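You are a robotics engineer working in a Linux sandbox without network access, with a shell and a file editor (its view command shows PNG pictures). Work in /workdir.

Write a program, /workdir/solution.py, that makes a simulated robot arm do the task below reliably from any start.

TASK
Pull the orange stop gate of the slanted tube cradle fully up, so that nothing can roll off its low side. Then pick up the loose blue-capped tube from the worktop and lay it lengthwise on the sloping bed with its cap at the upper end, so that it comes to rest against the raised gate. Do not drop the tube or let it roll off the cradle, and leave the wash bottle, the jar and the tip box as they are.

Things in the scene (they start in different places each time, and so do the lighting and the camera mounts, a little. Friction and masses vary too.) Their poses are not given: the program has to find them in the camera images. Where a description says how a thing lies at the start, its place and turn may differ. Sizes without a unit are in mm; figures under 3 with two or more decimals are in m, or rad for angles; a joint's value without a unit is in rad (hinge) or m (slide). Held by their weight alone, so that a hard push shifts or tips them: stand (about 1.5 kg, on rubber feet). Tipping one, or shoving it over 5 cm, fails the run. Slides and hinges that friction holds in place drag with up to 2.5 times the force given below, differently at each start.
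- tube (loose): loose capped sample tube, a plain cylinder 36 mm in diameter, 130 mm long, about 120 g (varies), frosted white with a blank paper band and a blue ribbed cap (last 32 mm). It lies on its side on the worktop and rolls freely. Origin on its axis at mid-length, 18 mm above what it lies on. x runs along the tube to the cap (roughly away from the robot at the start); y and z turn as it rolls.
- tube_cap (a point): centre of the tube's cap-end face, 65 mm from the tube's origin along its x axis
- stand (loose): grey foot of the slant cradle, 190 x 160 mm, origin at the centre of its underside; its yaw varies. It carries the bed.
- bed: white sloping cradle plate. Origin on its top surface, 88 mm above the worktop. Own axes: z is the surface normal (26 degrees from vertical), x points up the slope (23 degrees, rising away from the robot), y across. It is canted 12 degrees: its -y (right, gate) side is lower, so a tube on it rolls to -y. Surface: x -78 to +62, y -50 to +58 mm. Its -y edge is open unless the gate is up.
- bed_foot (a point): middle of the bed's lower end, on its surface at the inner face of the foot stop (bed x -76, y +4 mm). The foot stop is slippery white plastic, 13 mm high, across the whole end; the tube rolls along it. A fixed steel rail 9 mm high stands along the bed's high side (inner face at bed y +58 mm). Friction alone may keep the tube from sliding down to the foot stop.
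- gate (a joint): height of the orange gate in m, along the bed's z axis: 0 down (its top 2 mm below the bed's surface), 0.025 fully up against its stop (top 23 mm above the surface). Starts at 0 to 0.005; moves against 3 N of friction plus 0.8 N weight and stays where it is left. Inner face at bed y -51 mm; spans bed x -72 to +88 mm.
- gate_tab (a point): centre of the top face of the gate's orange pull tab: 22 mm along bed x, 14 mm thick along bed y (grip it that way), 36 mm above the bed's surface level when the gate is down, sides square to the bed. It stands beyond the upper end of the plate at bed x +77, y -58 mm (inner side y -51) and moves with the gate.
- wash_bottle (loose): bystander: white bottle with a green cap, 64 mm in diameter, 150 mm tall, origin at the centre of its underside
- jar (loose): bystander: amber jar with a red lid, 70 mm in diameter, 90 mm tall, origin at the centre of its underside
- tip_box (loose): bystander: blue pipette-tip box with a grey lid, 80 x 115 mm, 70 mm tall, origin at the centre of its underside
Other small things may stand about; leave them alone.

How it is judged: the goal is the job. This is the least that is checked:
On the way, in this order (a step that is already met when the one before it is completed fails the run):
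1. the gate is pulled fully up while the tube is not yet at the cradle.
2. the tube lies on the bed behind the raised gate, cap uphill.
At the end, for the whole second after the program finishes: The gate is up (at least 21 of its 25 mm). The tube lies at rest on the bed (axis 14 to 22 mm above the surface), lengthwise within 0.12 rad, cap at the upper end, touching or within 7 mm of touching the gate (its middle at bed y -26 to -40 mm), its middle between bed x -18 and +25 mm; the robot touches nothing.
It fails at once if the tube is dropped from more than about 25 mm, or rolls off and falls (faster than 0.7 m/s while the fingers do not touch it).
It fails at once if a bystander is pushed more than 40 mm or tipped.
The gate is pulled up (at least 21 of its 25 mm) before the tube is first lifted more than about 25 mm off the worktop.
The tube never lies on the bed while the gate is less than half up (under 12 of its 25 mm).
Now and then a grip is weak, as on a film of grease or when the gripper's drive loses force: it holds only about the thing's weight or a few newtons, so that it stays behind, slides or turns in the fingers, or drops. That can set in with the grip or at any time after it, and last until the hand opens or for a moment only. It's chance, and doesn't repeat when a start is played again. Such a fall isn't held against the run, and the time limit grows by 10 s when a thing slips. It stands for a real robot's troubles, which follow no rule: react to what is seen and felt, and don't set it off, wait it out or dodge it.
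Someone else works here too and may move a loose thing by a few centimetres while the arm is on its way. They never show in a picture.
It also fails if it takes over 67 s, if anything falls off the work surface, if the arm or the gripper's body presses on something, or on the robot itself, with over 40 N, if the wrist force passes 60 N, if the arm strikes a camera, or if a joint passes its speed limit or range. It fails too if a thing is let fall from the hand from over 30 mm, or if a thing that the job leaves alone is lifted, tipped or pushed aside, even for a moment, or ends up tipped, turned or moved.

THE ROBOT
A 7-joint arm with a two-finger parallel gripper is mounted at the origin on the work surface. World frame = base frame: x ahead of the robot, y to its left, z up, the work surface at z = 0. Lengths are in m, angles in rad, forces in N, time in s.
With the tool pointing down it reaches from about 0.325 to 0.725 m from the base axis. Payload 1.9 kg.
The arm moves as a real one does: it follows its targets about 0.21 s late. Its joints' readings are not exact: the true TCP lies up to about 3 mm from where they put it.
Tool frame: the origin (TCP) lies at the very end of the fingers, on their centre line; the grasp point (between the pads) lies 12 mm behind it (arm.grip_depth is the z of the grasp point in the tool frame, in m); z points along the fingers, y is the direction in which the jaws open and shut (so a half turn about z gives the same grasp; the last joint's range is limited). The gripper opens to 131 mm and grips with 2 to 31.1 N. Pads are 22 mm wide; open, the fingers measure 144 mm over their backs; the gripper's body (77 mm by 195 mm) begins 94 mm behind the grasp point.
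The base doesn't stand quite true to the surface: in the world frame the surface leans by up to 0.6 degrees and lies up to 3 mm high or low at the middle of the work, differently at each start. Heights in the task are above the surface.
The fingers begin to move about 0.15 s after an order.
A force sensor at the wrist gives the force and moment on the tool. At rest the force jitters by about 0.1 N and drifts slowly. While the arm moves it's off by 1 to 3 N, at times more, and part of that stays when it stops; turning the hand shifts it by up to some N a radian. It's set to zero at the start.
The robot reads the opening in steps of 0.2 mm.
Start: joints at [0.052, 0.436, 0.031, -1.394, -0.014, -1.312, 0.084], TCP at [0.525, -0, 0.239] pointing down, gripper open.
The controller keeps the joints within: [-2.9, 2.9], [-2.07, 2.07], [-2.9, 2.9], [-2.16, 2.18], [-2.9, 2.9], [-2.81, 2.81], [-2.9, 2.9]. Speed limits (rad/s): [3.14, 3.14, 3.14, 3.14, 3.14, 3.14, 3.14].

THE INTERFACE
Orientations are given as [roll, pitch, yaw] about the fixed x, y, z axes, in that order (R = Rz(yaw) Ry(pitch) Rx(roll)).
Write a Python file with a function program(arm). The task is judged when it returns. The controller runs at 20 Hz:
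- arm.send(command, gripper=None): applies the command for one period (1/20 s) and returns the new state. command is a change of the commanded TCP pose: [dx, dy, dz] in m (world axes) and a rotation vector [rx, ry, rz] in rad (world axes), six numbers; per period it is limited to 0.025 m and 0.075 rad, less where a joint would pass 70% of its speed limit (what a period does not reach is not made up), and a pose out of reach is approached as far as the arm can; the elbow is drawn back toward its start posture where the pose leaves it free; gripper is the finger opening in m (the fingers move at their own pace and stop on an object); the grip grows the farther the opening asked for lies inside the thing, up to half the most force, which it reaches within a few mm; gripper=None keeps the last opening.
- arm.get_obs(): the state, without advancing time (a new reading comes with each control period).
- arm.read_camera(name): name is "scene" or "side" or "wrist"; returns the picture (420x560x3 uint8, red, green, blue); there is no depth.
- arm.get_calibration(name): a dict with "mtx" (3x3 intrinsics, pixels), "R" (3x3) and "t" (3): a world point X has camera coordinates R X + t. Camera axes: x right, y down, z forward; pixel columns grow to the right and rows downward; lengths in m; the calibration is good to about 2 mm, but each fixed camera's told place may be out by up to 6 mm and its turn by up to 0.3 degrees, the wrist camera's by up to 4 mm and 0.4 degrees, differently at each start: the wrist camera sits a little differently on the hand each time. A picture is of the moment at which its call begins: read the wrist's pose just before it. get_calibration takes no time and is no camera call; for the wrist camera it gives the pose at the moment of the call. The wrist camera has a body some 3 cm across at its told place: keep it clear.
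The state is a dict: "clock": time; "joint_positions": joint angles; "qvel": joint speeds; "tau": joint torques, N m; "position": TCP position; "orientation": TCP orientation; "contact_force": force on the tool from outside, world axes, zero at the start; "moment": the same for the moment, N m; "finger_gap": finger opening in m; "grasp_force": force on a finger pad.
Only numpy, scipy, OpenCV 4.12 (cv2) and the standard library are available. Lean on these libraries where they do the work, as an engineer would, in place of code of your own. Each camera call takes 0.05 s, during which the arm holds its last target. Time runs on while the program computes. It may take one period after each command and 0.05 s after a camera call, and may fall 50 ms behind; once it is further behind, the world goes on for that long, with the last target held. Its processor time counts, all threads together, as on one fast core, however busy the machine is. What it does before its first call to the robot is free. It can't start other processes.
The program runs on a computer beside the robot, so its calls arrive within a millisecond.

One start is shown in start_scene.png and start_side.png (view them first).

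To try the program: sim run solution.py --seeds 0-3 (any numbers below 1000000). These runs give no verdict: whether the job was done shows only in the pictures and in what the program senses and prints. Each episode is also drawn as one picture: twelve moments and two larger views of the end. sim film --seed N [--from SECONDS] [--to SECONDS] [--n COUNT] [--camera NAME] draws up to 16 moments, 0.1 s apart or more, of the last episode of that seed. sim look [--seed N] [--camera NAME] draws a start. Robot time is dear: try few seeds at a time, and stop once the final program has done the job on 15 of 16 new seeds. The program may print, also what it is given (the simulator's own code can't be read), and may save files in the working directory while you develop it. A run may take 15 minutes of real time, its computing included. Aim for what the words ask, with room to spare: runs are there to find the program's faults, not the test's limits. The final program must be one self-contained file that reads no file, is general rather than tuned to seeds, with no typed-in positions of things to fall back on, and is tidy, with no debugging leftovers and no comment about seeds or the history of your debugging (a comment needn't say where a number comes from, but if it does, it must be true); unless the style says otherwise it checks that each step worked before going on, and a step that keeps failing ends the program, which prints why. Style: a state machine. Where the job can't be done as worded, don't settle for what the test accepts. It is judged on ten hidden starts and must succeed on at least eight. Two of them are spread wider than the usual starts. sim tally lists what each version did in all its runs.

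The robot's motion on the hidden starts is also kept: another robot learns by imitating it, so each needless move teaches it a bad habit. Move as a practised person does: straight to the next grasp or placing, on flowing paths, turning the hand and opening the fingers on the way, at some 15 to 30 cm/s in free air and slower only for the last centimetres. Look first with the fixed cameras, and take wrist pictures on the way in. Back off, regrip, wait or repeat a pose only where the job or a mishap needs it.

View /workdir/start_scene.png

View /workdir/start_side.png

```bash
cd /workdir; ls -la; sim --help; sim run --help; sim look --help; sim film --help; nproc; python3 -V
```

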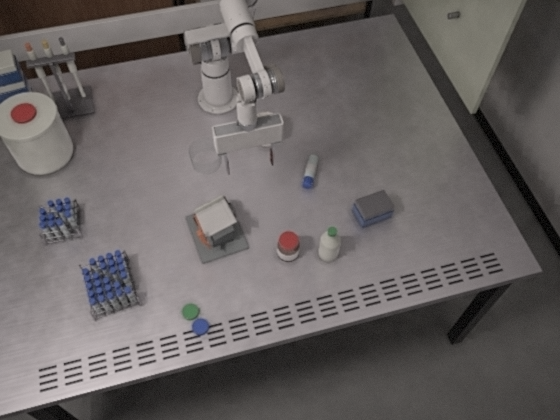

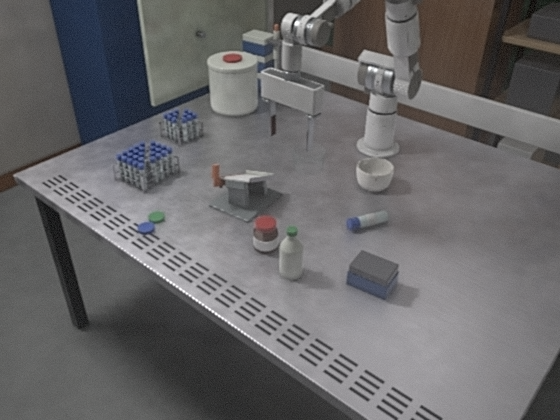

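```text
total 652
drwxr-xr-x  3 agent agent   4096 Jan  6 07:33 .
drwxr-xr-x 23 root  root    4096 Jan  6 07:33 ..
drwxr-xr-x  2 agent agent   4096 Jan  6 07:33 pics
-rw-r--r--  1 agent agent 304533 Jan  1  1970 start_scene.png
-rw-r--r--  1 agent agent 346731 Jan  1  1970 start_side.png
usage: sim [-h] {run,look,film,tally} ...

positional arguments:
  {run,look,film,tally}

options:
  -h, --help            show this help message and exit
usage: sim run [-h] [--seeds SEEDS] [--film] program

positional arguments:
  program

options:
  -h, --help     show this help message and exit
  --seeds SEEDS
  --film
usage: sim look [-h] [--seed SEED] [--camera CAMERA]

options:
  -h, --help       show this help message and exit
  --seed SEED
  --camera CAMERA
usage: sim film [-h] [--seed SEED] [--from START] [--to STOP] [--n N]
                [--camera CAMERA]

options:
  -h, --help       show this help message and exit
  --seed SEED
  --from START
  --to STOP
  --n N
  --camera CAMERA
4
Python 3.13.15
```

```bash
cd /workdir; ls pics; for s in 0 1 2 3; do for c in scene side wrist; do sim look --seed $s --camera $c; done; done; ls pics; python3 -c "import cv2,scipy,numpy;print(cv2.__version__,scipy.__version__,numpy.__version__)"; python3 -c "import matplotlib"; sim tally
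```

```text
picture: /workdir/pics/look_1.png
picture: /workdir/pics/look_2.png
picture: /workdir/pics/look_3.png
picture: /workdir/pics/look_4.png
picture: /workdir/pics/look_5.png
picture: /workdir/pics/look_6.png
picture: /workdir/pics/look_7.png
picture: /workdir/pics/look_8.png
picture: /workdir/pics/look_9.png
picture: /workdir/pics/look_10.png
picture: /workdir/pics/look_11.png
picture: /workdir/pics/look_12.png
look_1.png
look_10.png
look_11.png
look_12.png
look_2.png
look_3.png
look_4.png
look_5.png
look_6.png
look_7.png
look_8.png
look_9.png
4.12.0 1.16.1 2.3.5
no runs yet
Traceback (most recent call last):
  File "<string>", line 1, in <module>
    import matplotlib
ModuleNotFoundError: No module named 'matplotlib'
```

```bash
cd /workdir; python3 -c "
import cv2,numpy as np
im=[cv2.imread(f'pics/look_{i}.png') for i in range(1,13)]
print([i.shape for i in im])
cv2.imwrite('m.png',np.vstack([np.hstack(im[3*k:3*k+3]) for k in range(4)]))"
```

View /workdir/m.png

```text
[(420, 560, 3), (420, 560, 3), (420, 560, 3), (420, 560, 3), (420, 560, 3), (420, 560, 3), (420, 560, 3), (420, 560, 3), (420, 560, 3), (420, 560, 3), (420, 560, 3), (420, 560, 3)]
```

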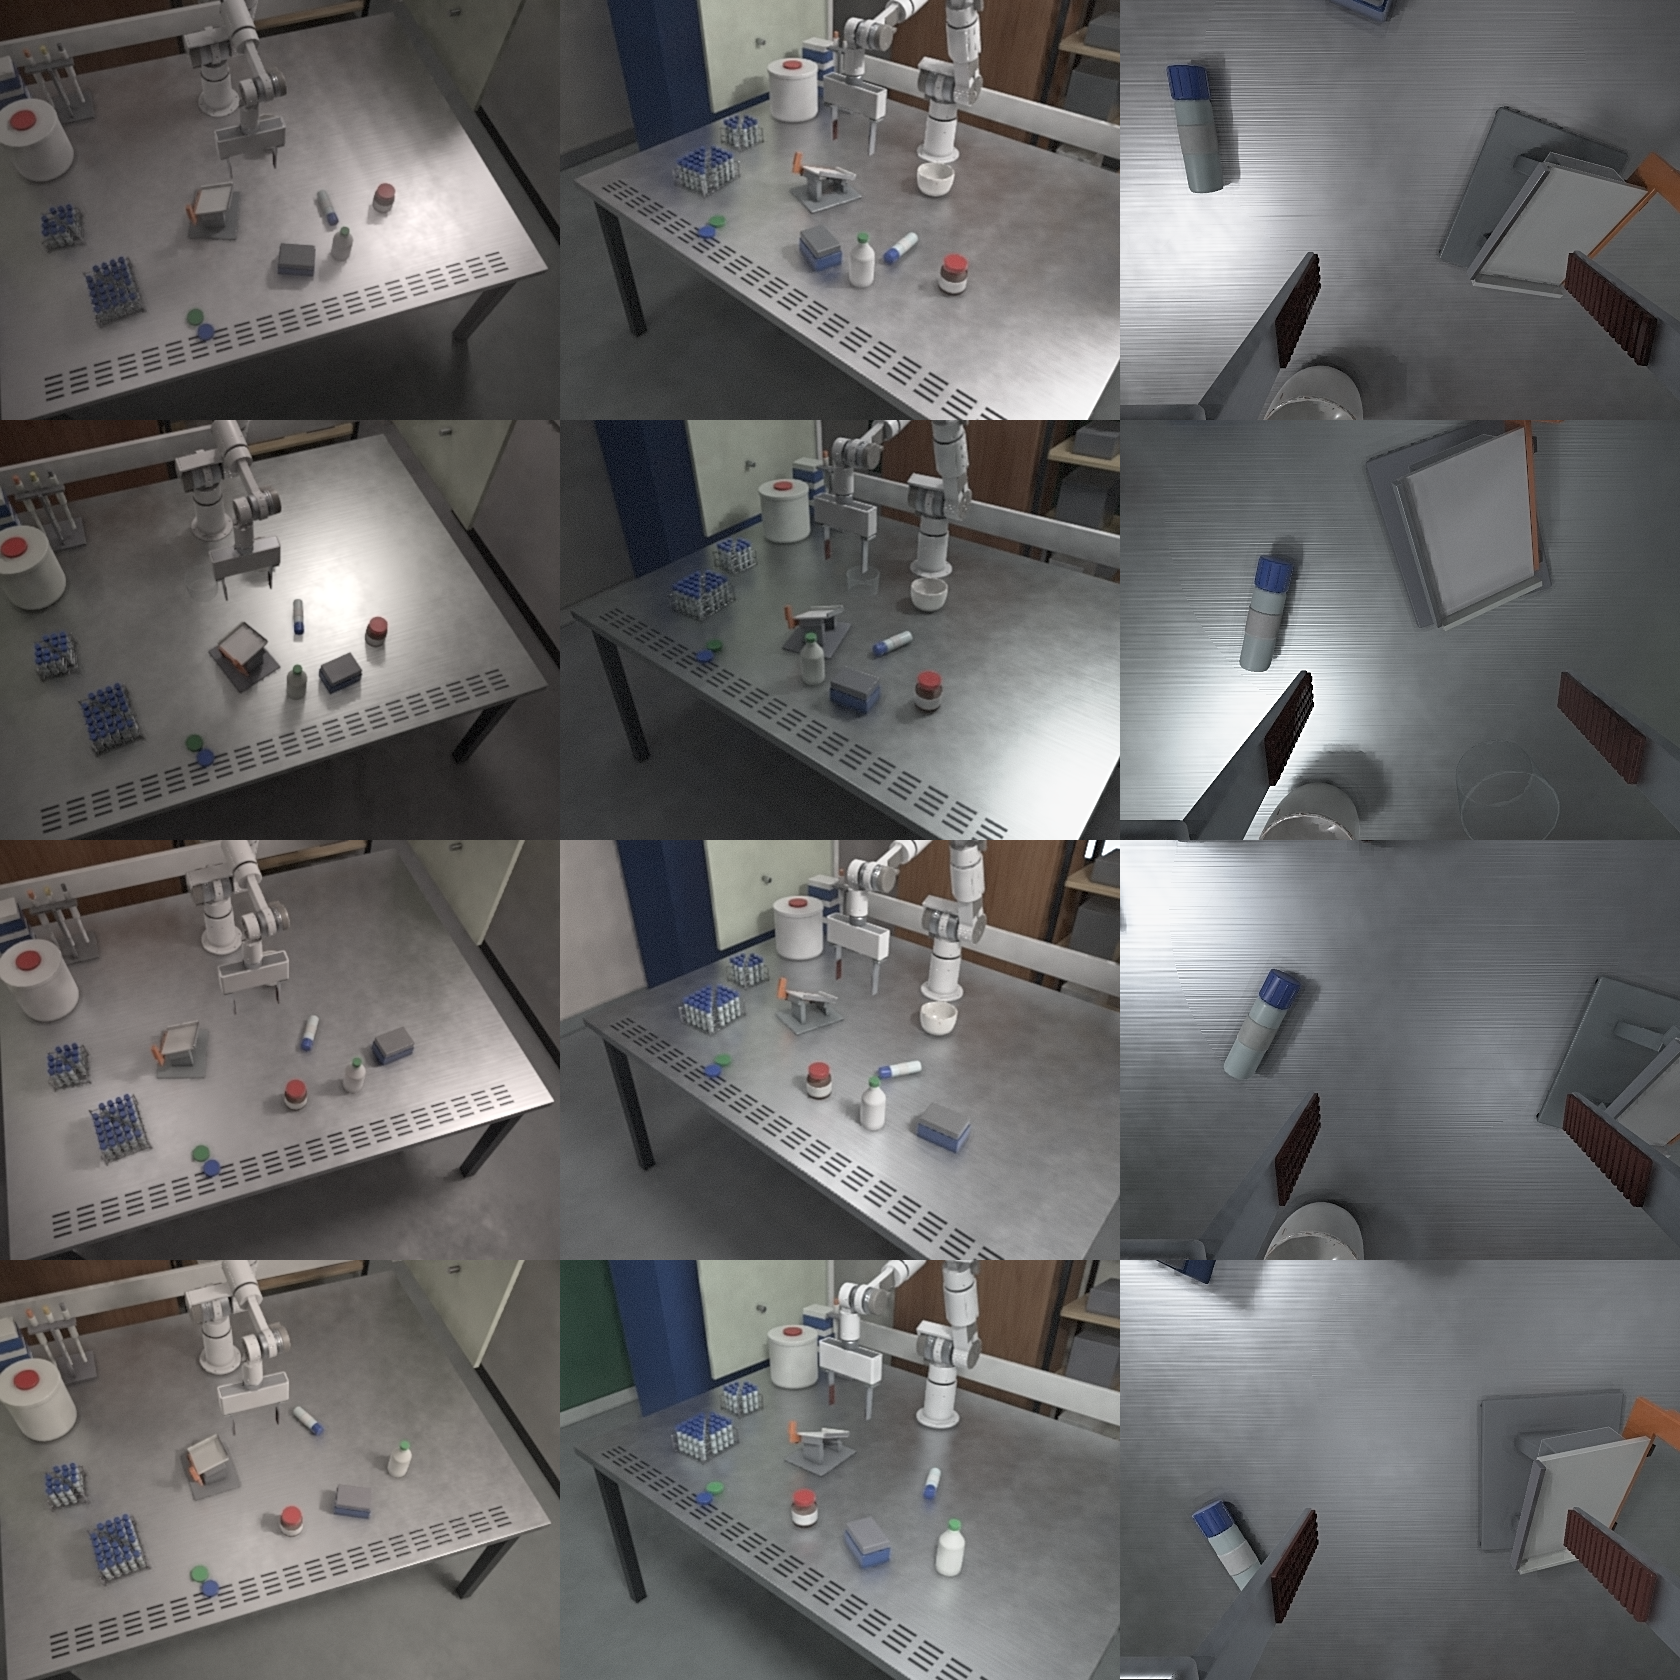

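```bash
cd /workdir; mkdir -p data; cat > probe0.py <<'E'
import numpy as np, pickle, os, time
def program(arm):
    o=arm.get_obs()
    d={'obs':o}
    for c in ('scene','side','wrist'):
        d[c]=(arm.get_calibration(c),arm.read_camera(c))
    n=len([f for f in os.listdir('data') if f.startswith('s0_')])
    pickle.dump(d,open(f'data/s0_{int(time.time()*1000)}.pkl','wb'))
    np.set_printoptions(precision=4,suppress=True)
    print(o, arm.grip_depth,[a for a in dir(arm) if not a.startswith('_')])
    for c in ('scene','side','wrist'):
        k=d[c][0]; print(c,k,-np.array(k['R']).T@np.array(k['t']))
E
sim run probe0.py --seeds 0-1; ls data
```

```text
seed 0: ran (1.45 s)
  peaks (forces smoothed over 0.04 s; joint_speed as a share of its limit): {'wrist_N': 0.05, 'joint_speed': 0.0}
  printed:
    {'clock': 0.0, 'joint_positions': array([ 0.0518,  0.4357,  0.0329, -1.3938, -0.0118, -1.3126,  0.0837]), 'qvel': array([-0.0031, -0.0008, -0.0025,  0.0008, -0.0004,  0.0027,  0.0006]), 'tau': array([ -0.2571, -26.0672,  -1.7147,   9.7564,  -0.6679,   0.0238,
             0.0307]), 'position': array([0.5249, 0.0014, 0.2383]), 'orientation': array([-3.1391,  0.0004,  0.0009]), 'contact_force': array([0., 0., 0.]), 'moment': array([-0.0038, -0.0024, -0.0057]), 'grasp_force': 0.0, 'finger_gap': 0.131274} -0.0115 ['IKError', 'get_calibration', 'get_obs', 'grip_depth', 'read_camera', 'send']
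    scene {'mtx': array([[560.7618,   0.    , 279.1316],
           [  0.    , 560.7618, 213.1838],
           [  0.    ,   0.    ,   1.    ]]), 'R': array([[ 0.2875,  0.9577,  0.0093],
           [ 0.8135, -0.2391, -0.5301],
           [-0.5054,  0.16  , -0.8479]]), 't': array([-0.2395, -0.4195,  2.1774])} [ 1.5107 -0.2193  1.6261]
    side {'mtx': array([[551.4907,   0.    , 281.9616],
           [  0.    , 551.4907, 201.6811],
           [  0.    ,   0.    ,   1.    ]]), 'R': array([[-0.6426,  0.7659,  0.022 ],
           [ 0.4112,  0.3689, -0.8336],
           [-0.6466, -0.5266, -0.5519]]), 't': array([ 0.3593, -0.1804,  2.0982])} [1.6616 0.8962 0.9998]
    wrist {'mtx': array([[358.9265,   0.    , 277.5247],
           [  0.    , 358.9265, 210.4976],
           [  0.    ,   0.    ,   1.    ]]), 'R': array([[ 0.0012, -1.    , -0.0016],
           [-0.9633, -0.0016,  0.2684],
           [-0.2684,  0.0012, -0.9633]]), 't': array([0.0226, 0.4715, 0.5636])} [0.6055 0.0227 0.4164]
seed 1: ran (1.45 s)
  peaks (forces smoothed over 0.04 s; joint_speed as a share of its limit): {'wrist_N': 0.04, 'joint_speed': 0.0}
  printed:
    {'clock': 0.0, 'joint_positions': array([ 0.0518,  0.4357,  0.0328, -1.3999, -0.0118, -1.3124,  0.0837]), 'qvel': array([-0.0027, -0.0002,  0.0015,  0.0014,  0.0009,  0.0027,  0.0008]), 'tau': array([ -0.0729, -25.7709,  -1.599 ,   8.8002,  -0.6235,   0.0293,
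             0.0302]), 'position': array([0.5224, 0.0011, 0.2362]), 'orientation': array([-3.1397,  0.0064,  0.0009]), 'contact_force': array([0., 0., 0.]), 'moment': array([ 0.0056, -0.0128,  0.0038]), 'grasp_force': 0.0, 'finger_gap': 0.131274} -0.0115 ['IKError', 'get_calibration', 'get_obs', 'grip_depth', 'read_camera', 'send']
    scene {'mtx': array([[560.7618,   0.    , 279.1316],
           [  0.    , 560.7618, 213.1838],
           [  0.    ,   0.    ,   1.    ]]), 'R': array([[ 0.3124,  0.9499,  0.0035],
           [ 0.7967, -0.26  , -0.5455],
           [-0.5173,  0.1732, -0.8381]]), 't': array([-0.263 , -0.4145,  2.1531])} [ 1.5263 -0.2308  1.5793]
    side {'mtx': array([[551.4907,   0.    , 281.9616],
           [  0.    , 551.4907, 201.6811],
           [  0.    ,   0.    ,   1.    ]]), 'R': array([[-0.6224,  0.7825, -0.0152],
           [ 0.4376,  0.3318, -0.8357],
           [-0.6489, -0.5268, -0.5489]]), 't': array([ 0.3369, -0.2008,  2.1139])} [1.6693 0.9167 0.9977]
    wrist {'mtx': array([[358.9265,   0.    , 277.5247],
           [  0.    , 358.9265, 210.4976],
           [  0.    ,   0.    ,   1.    ]]), 'R': array([[ 0.0012, -1.    , -0.0011],
           [-0.9617, -0.0014,  0.2742],
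           [-0.2743,  0.0007, -0.9617]]), 't': array([0.0223, 0.4673, 0.5636])} [0.6039 0.0225 0.4138]
2 run
s0_1799220875741.pkl
s0_1799220875762.pkl
```

```bash
cd /workdir; sim run probe0.py --seeds 2-11 | grep -c ran; python3 -c "
import cv2,numpy as np,pickle,glob
fs=sorted(glob.glob('data/s0_*'))
rows=[]
for i,f in enumerate(fs):
    d=pickle.load(open(f,'rb'))
    def org(im):
        h=cv2.cvtColor(im,cv2.COLOR_RGB2HSV)
        return (h[...,0]>=5)&(h[...,0]<=18)&(h[...,1]>110)&(h[...,2]>70)
    r=[]
    for c,box in (('scene',(140,140,300,290)),('side',(180,110,340,260))):
        im=d[c][1][box[1]:box[3],box[0]:box[2]]
        r.append(cv2.resize(im,None,fx=2.8,fy=2.8,interpolation=cv2.INTER_CUBIC))
    r.append(d['wrist'][1])
    rows.append(np.hstack(r))
for k in range(3): cv2.imwrite(f'm{k}.png',np.vstack(rows[4*k:4*k+4])[...,::-1])
"
```

View /workdir/m1.png

View /workdir/m2.png

```text
10
```

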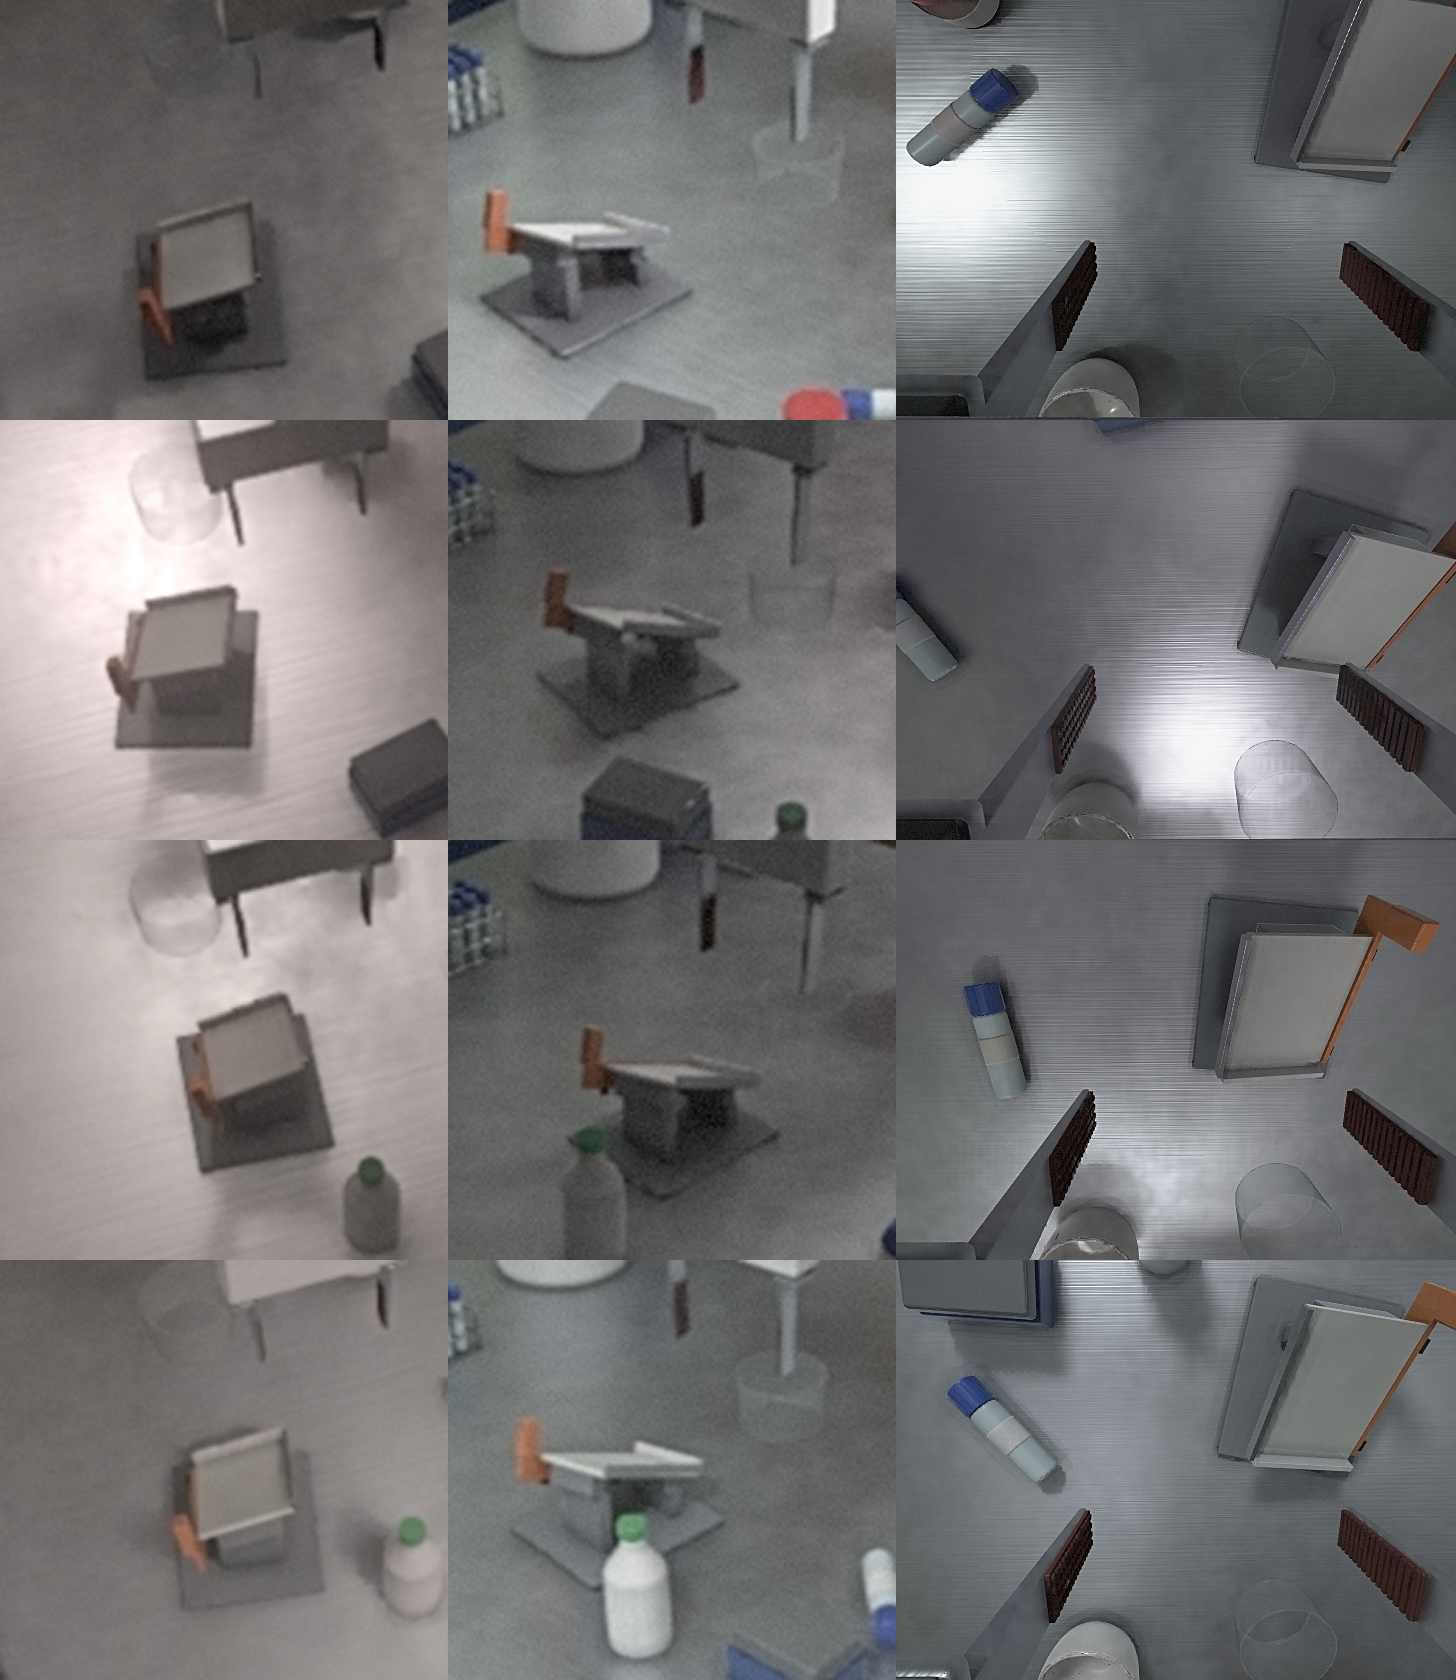

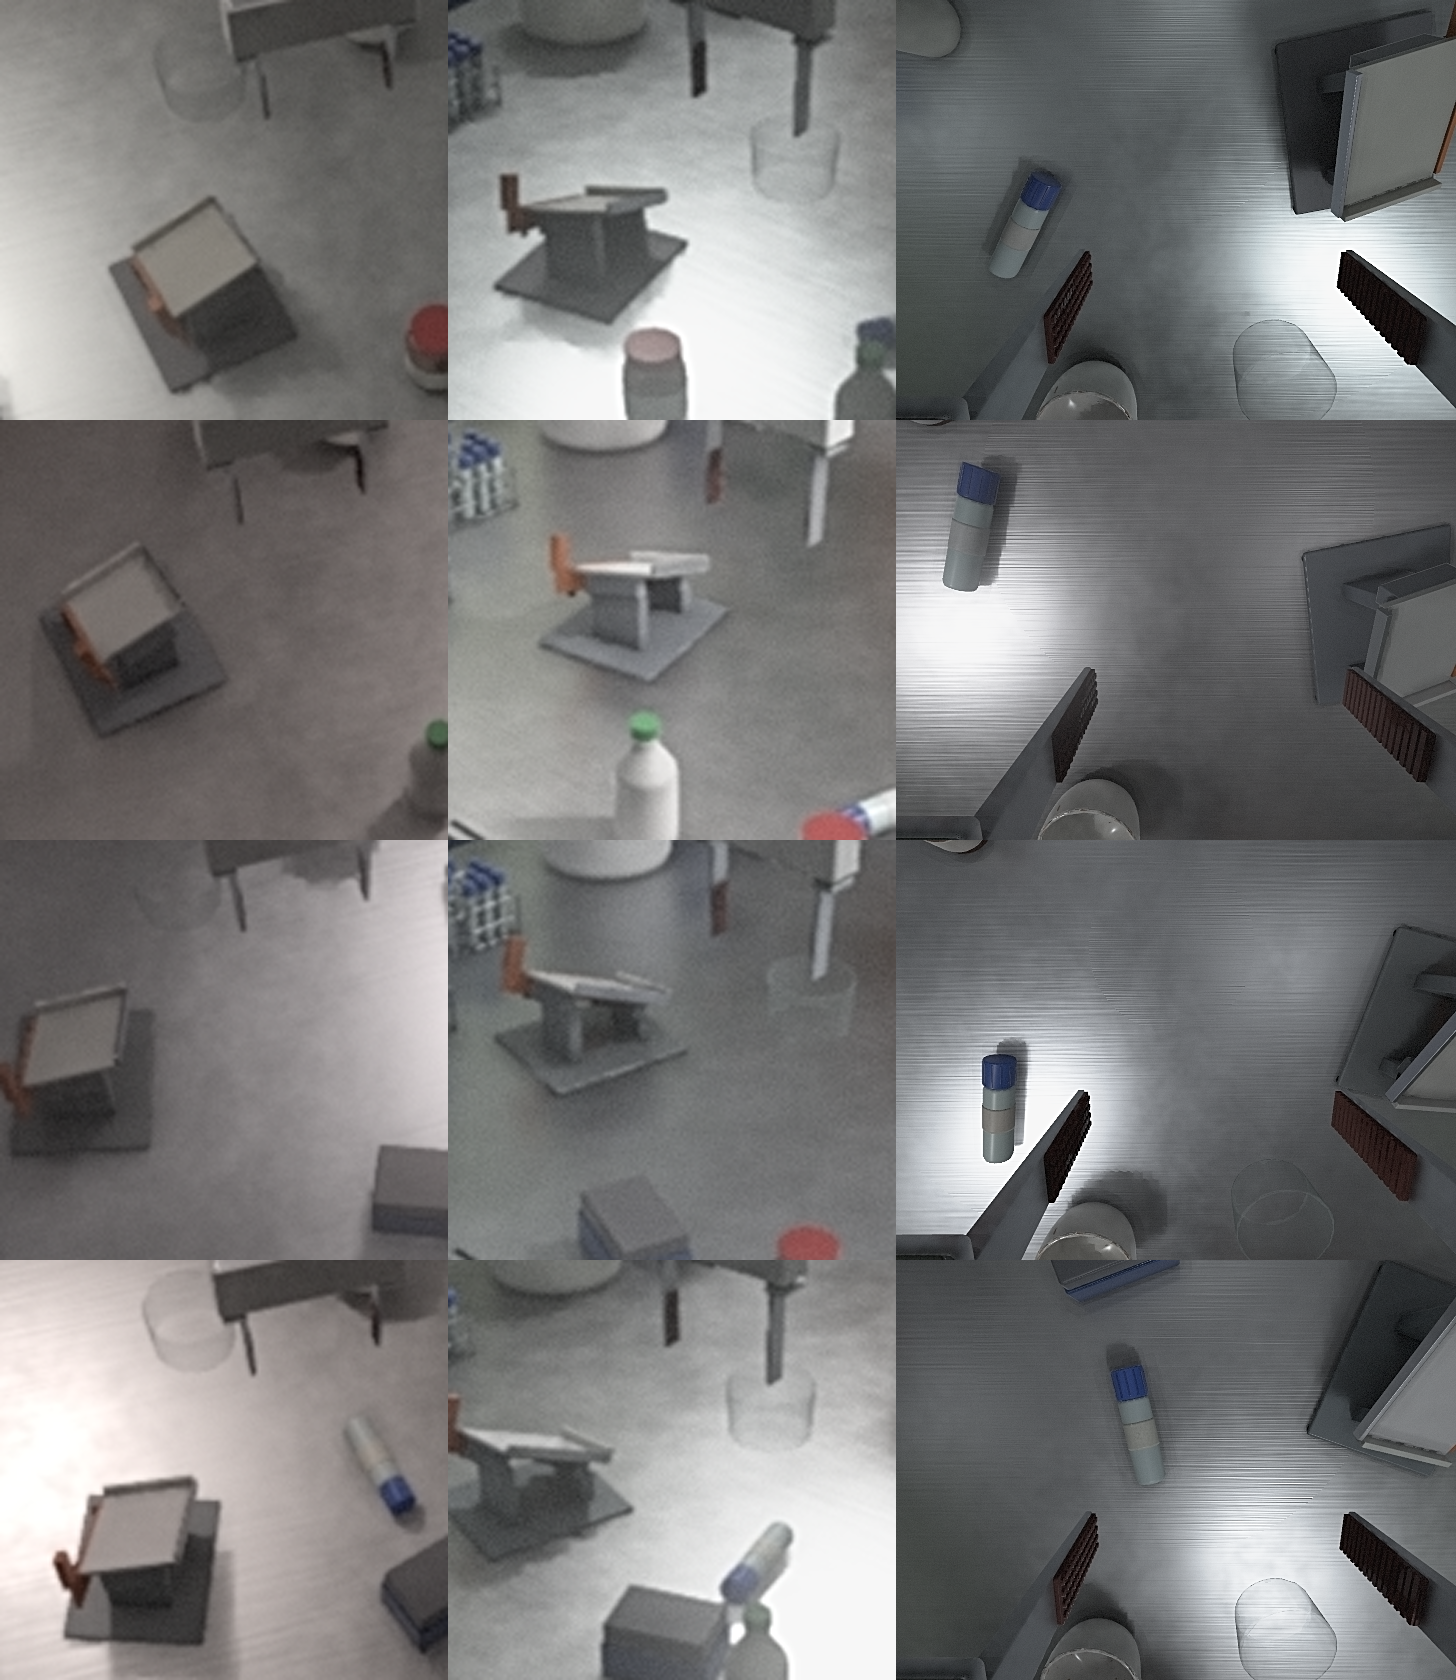

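```bash
cd /workdir; cat > dev.py <<'E'
import numpy as np, cv2, pickle, glob
from scipy.spatial.transform import Rotation as Rot
np.set_printoptions(precision=4,suppress=True,linewidth=160)
def load0(): return [pickle.load(open(f,'rb')) for f in sorted(glob.glob('data/s0_*'))]
def proj(k,X):
    c=np.asarray(X)@np.asarray(k['R']).T+k['t']; u=c@np.asarray(k['mtx']).T
    return u[...,:2]/u[...,2:]
TILT=Rot.from_euler('xyz',[12,-23,0],degrees=True).as_matrix()
def Rz(a): return Rot.from_euler('z',a).as_matrix()
E
python3 -c "
from dev import *
D=load0()
cv2.imwrite('m.png',cv2.resize(D[6]['wrist'][1][30:270,280:560,::-1],None,fx=5,fy=5,interpolation=cv2.INTER_CUBIC))
for d in D:
    out=[]
    for c in ('scene','side'):
        im=cv2.GaussianBlur(d[c][1],(0,0),0.8).astype(float)
        r,g,b=im[...,0],im[...,1],im[...,2]
        h=cv2.cvtColor(im.astype(np.uint8),cv2.COLOR_RGB2HSV)
        m=((h[...,0]>=4)&(h[...,0]<=20)&(h[...,1]>85)&(h[...,2]>35)).astype(np.uint8)
        m[:130]=0; m[:,:80]=0
        n,l,st,ce=cv2.connectedComponentsWithStats(m)
        out.append([(int(st[i,4]),ce[i].round().tolist(),np.median(h[l==i],0).tolist()) for i in range(1,n) if st[i,4]>12])
    print(out)
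"
```

View /workdir/m.png

```text
[[(74, [191.0, 213.0], [8.0, 94.0, 95.5])], [(225, [454.0, 134.0], [11.0, 96.0, 70.0]), (75, [483.0, 142.0], [11.0, 102.0, 62.0]), (132, [237.0, 164.0], [10.0, 110.0, 153.0])]]
[[(43, [377.0, 215.0], [5.0, 100.0, 50.0]), (105, [235.0, 243.0], [8.0, 97.0, 68.0])], [(25, [557.0, 157.0], [14.0, 91.0, 53.0]), (114, [230.0, 198.0], [9.0, 105.0, 88.5]), (22, [366.0, 271.0], [5.0, 96.5, 51.5])]]
[[(109, [194.0, 213.0], [9.0, 97.0, 151.0])], [(18, [438.0, 134.0], [13.0, 88.0, 67.0]), (140, [233.0, 173.0], [10.0, 110.0, 169.5])]]
[[(117, [158.0, 215.0], [9.0, 108.0, 129.0]), (25, [291.0, 258.0], [5.0, 96.0, 66.0])], [(196, [462.0, 133.0], [12.0, 99.0, 78.0]), (95, [489.0, 141.0], [12.0, 104.0, 56.0]), (134, [222.0, 149.0], [10.0, 107.5, 169.5]), (22, [254.0, 240.0], [5.0, 93.0, 89.0])]]
[[(138, [195.0, 251.0], [7.0, 104.5, 77.0])], [(150, [450.0, 133.0], [12.0, 92.0, 77.0]), (157, [198.0, 191.0], [8.0, 113.0, 158.0])]]
[[], [(81, [218.0, 175.0], [8.0, 97.0, 65.0])]]
[[(39, [211.0, 230.0], [8.0, 92.0, 96.0])], [(458, [435.0, 139.0], [13.0, 96.0, 53.0]), (130, [232.0, 189.0], [10.0, 110.0, 77.0])]]
[[(106, [207.0, 238.0], [9.0, 100.0, 137.0])], [(56, [556.0, 150.0], [16.0, 92.0, 48.0]), (147, [209.0, 179.0], [11.0, 110.0, 151.0])]]
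[[], []]
[[(100, [170.0, 222.0], [8.0, 99.0, 67.0]), (34, [348.0, 241.0], [5.0, 95.5, 51.0])], [(96, [221.0, 162.0], [9.0, 101.0, 139.0])]]
[[(61, [144.0, 228.0], [7.0, 93.0, 68.0])], [(54, [203.0, 156.0], [8.0, 93.0, 107.0])]]
[[(84, [389.0, 211.0], [6.0, 101.0, 51.0]), (80, [165.0, 253.0], [7.0, 118.5, 70.0])], [(35, [442.0, 131.0], [12.0, 97.0, 55.0]), (123, [552.0, 160.0], [15.0, 95.0, 45.0])]]
```

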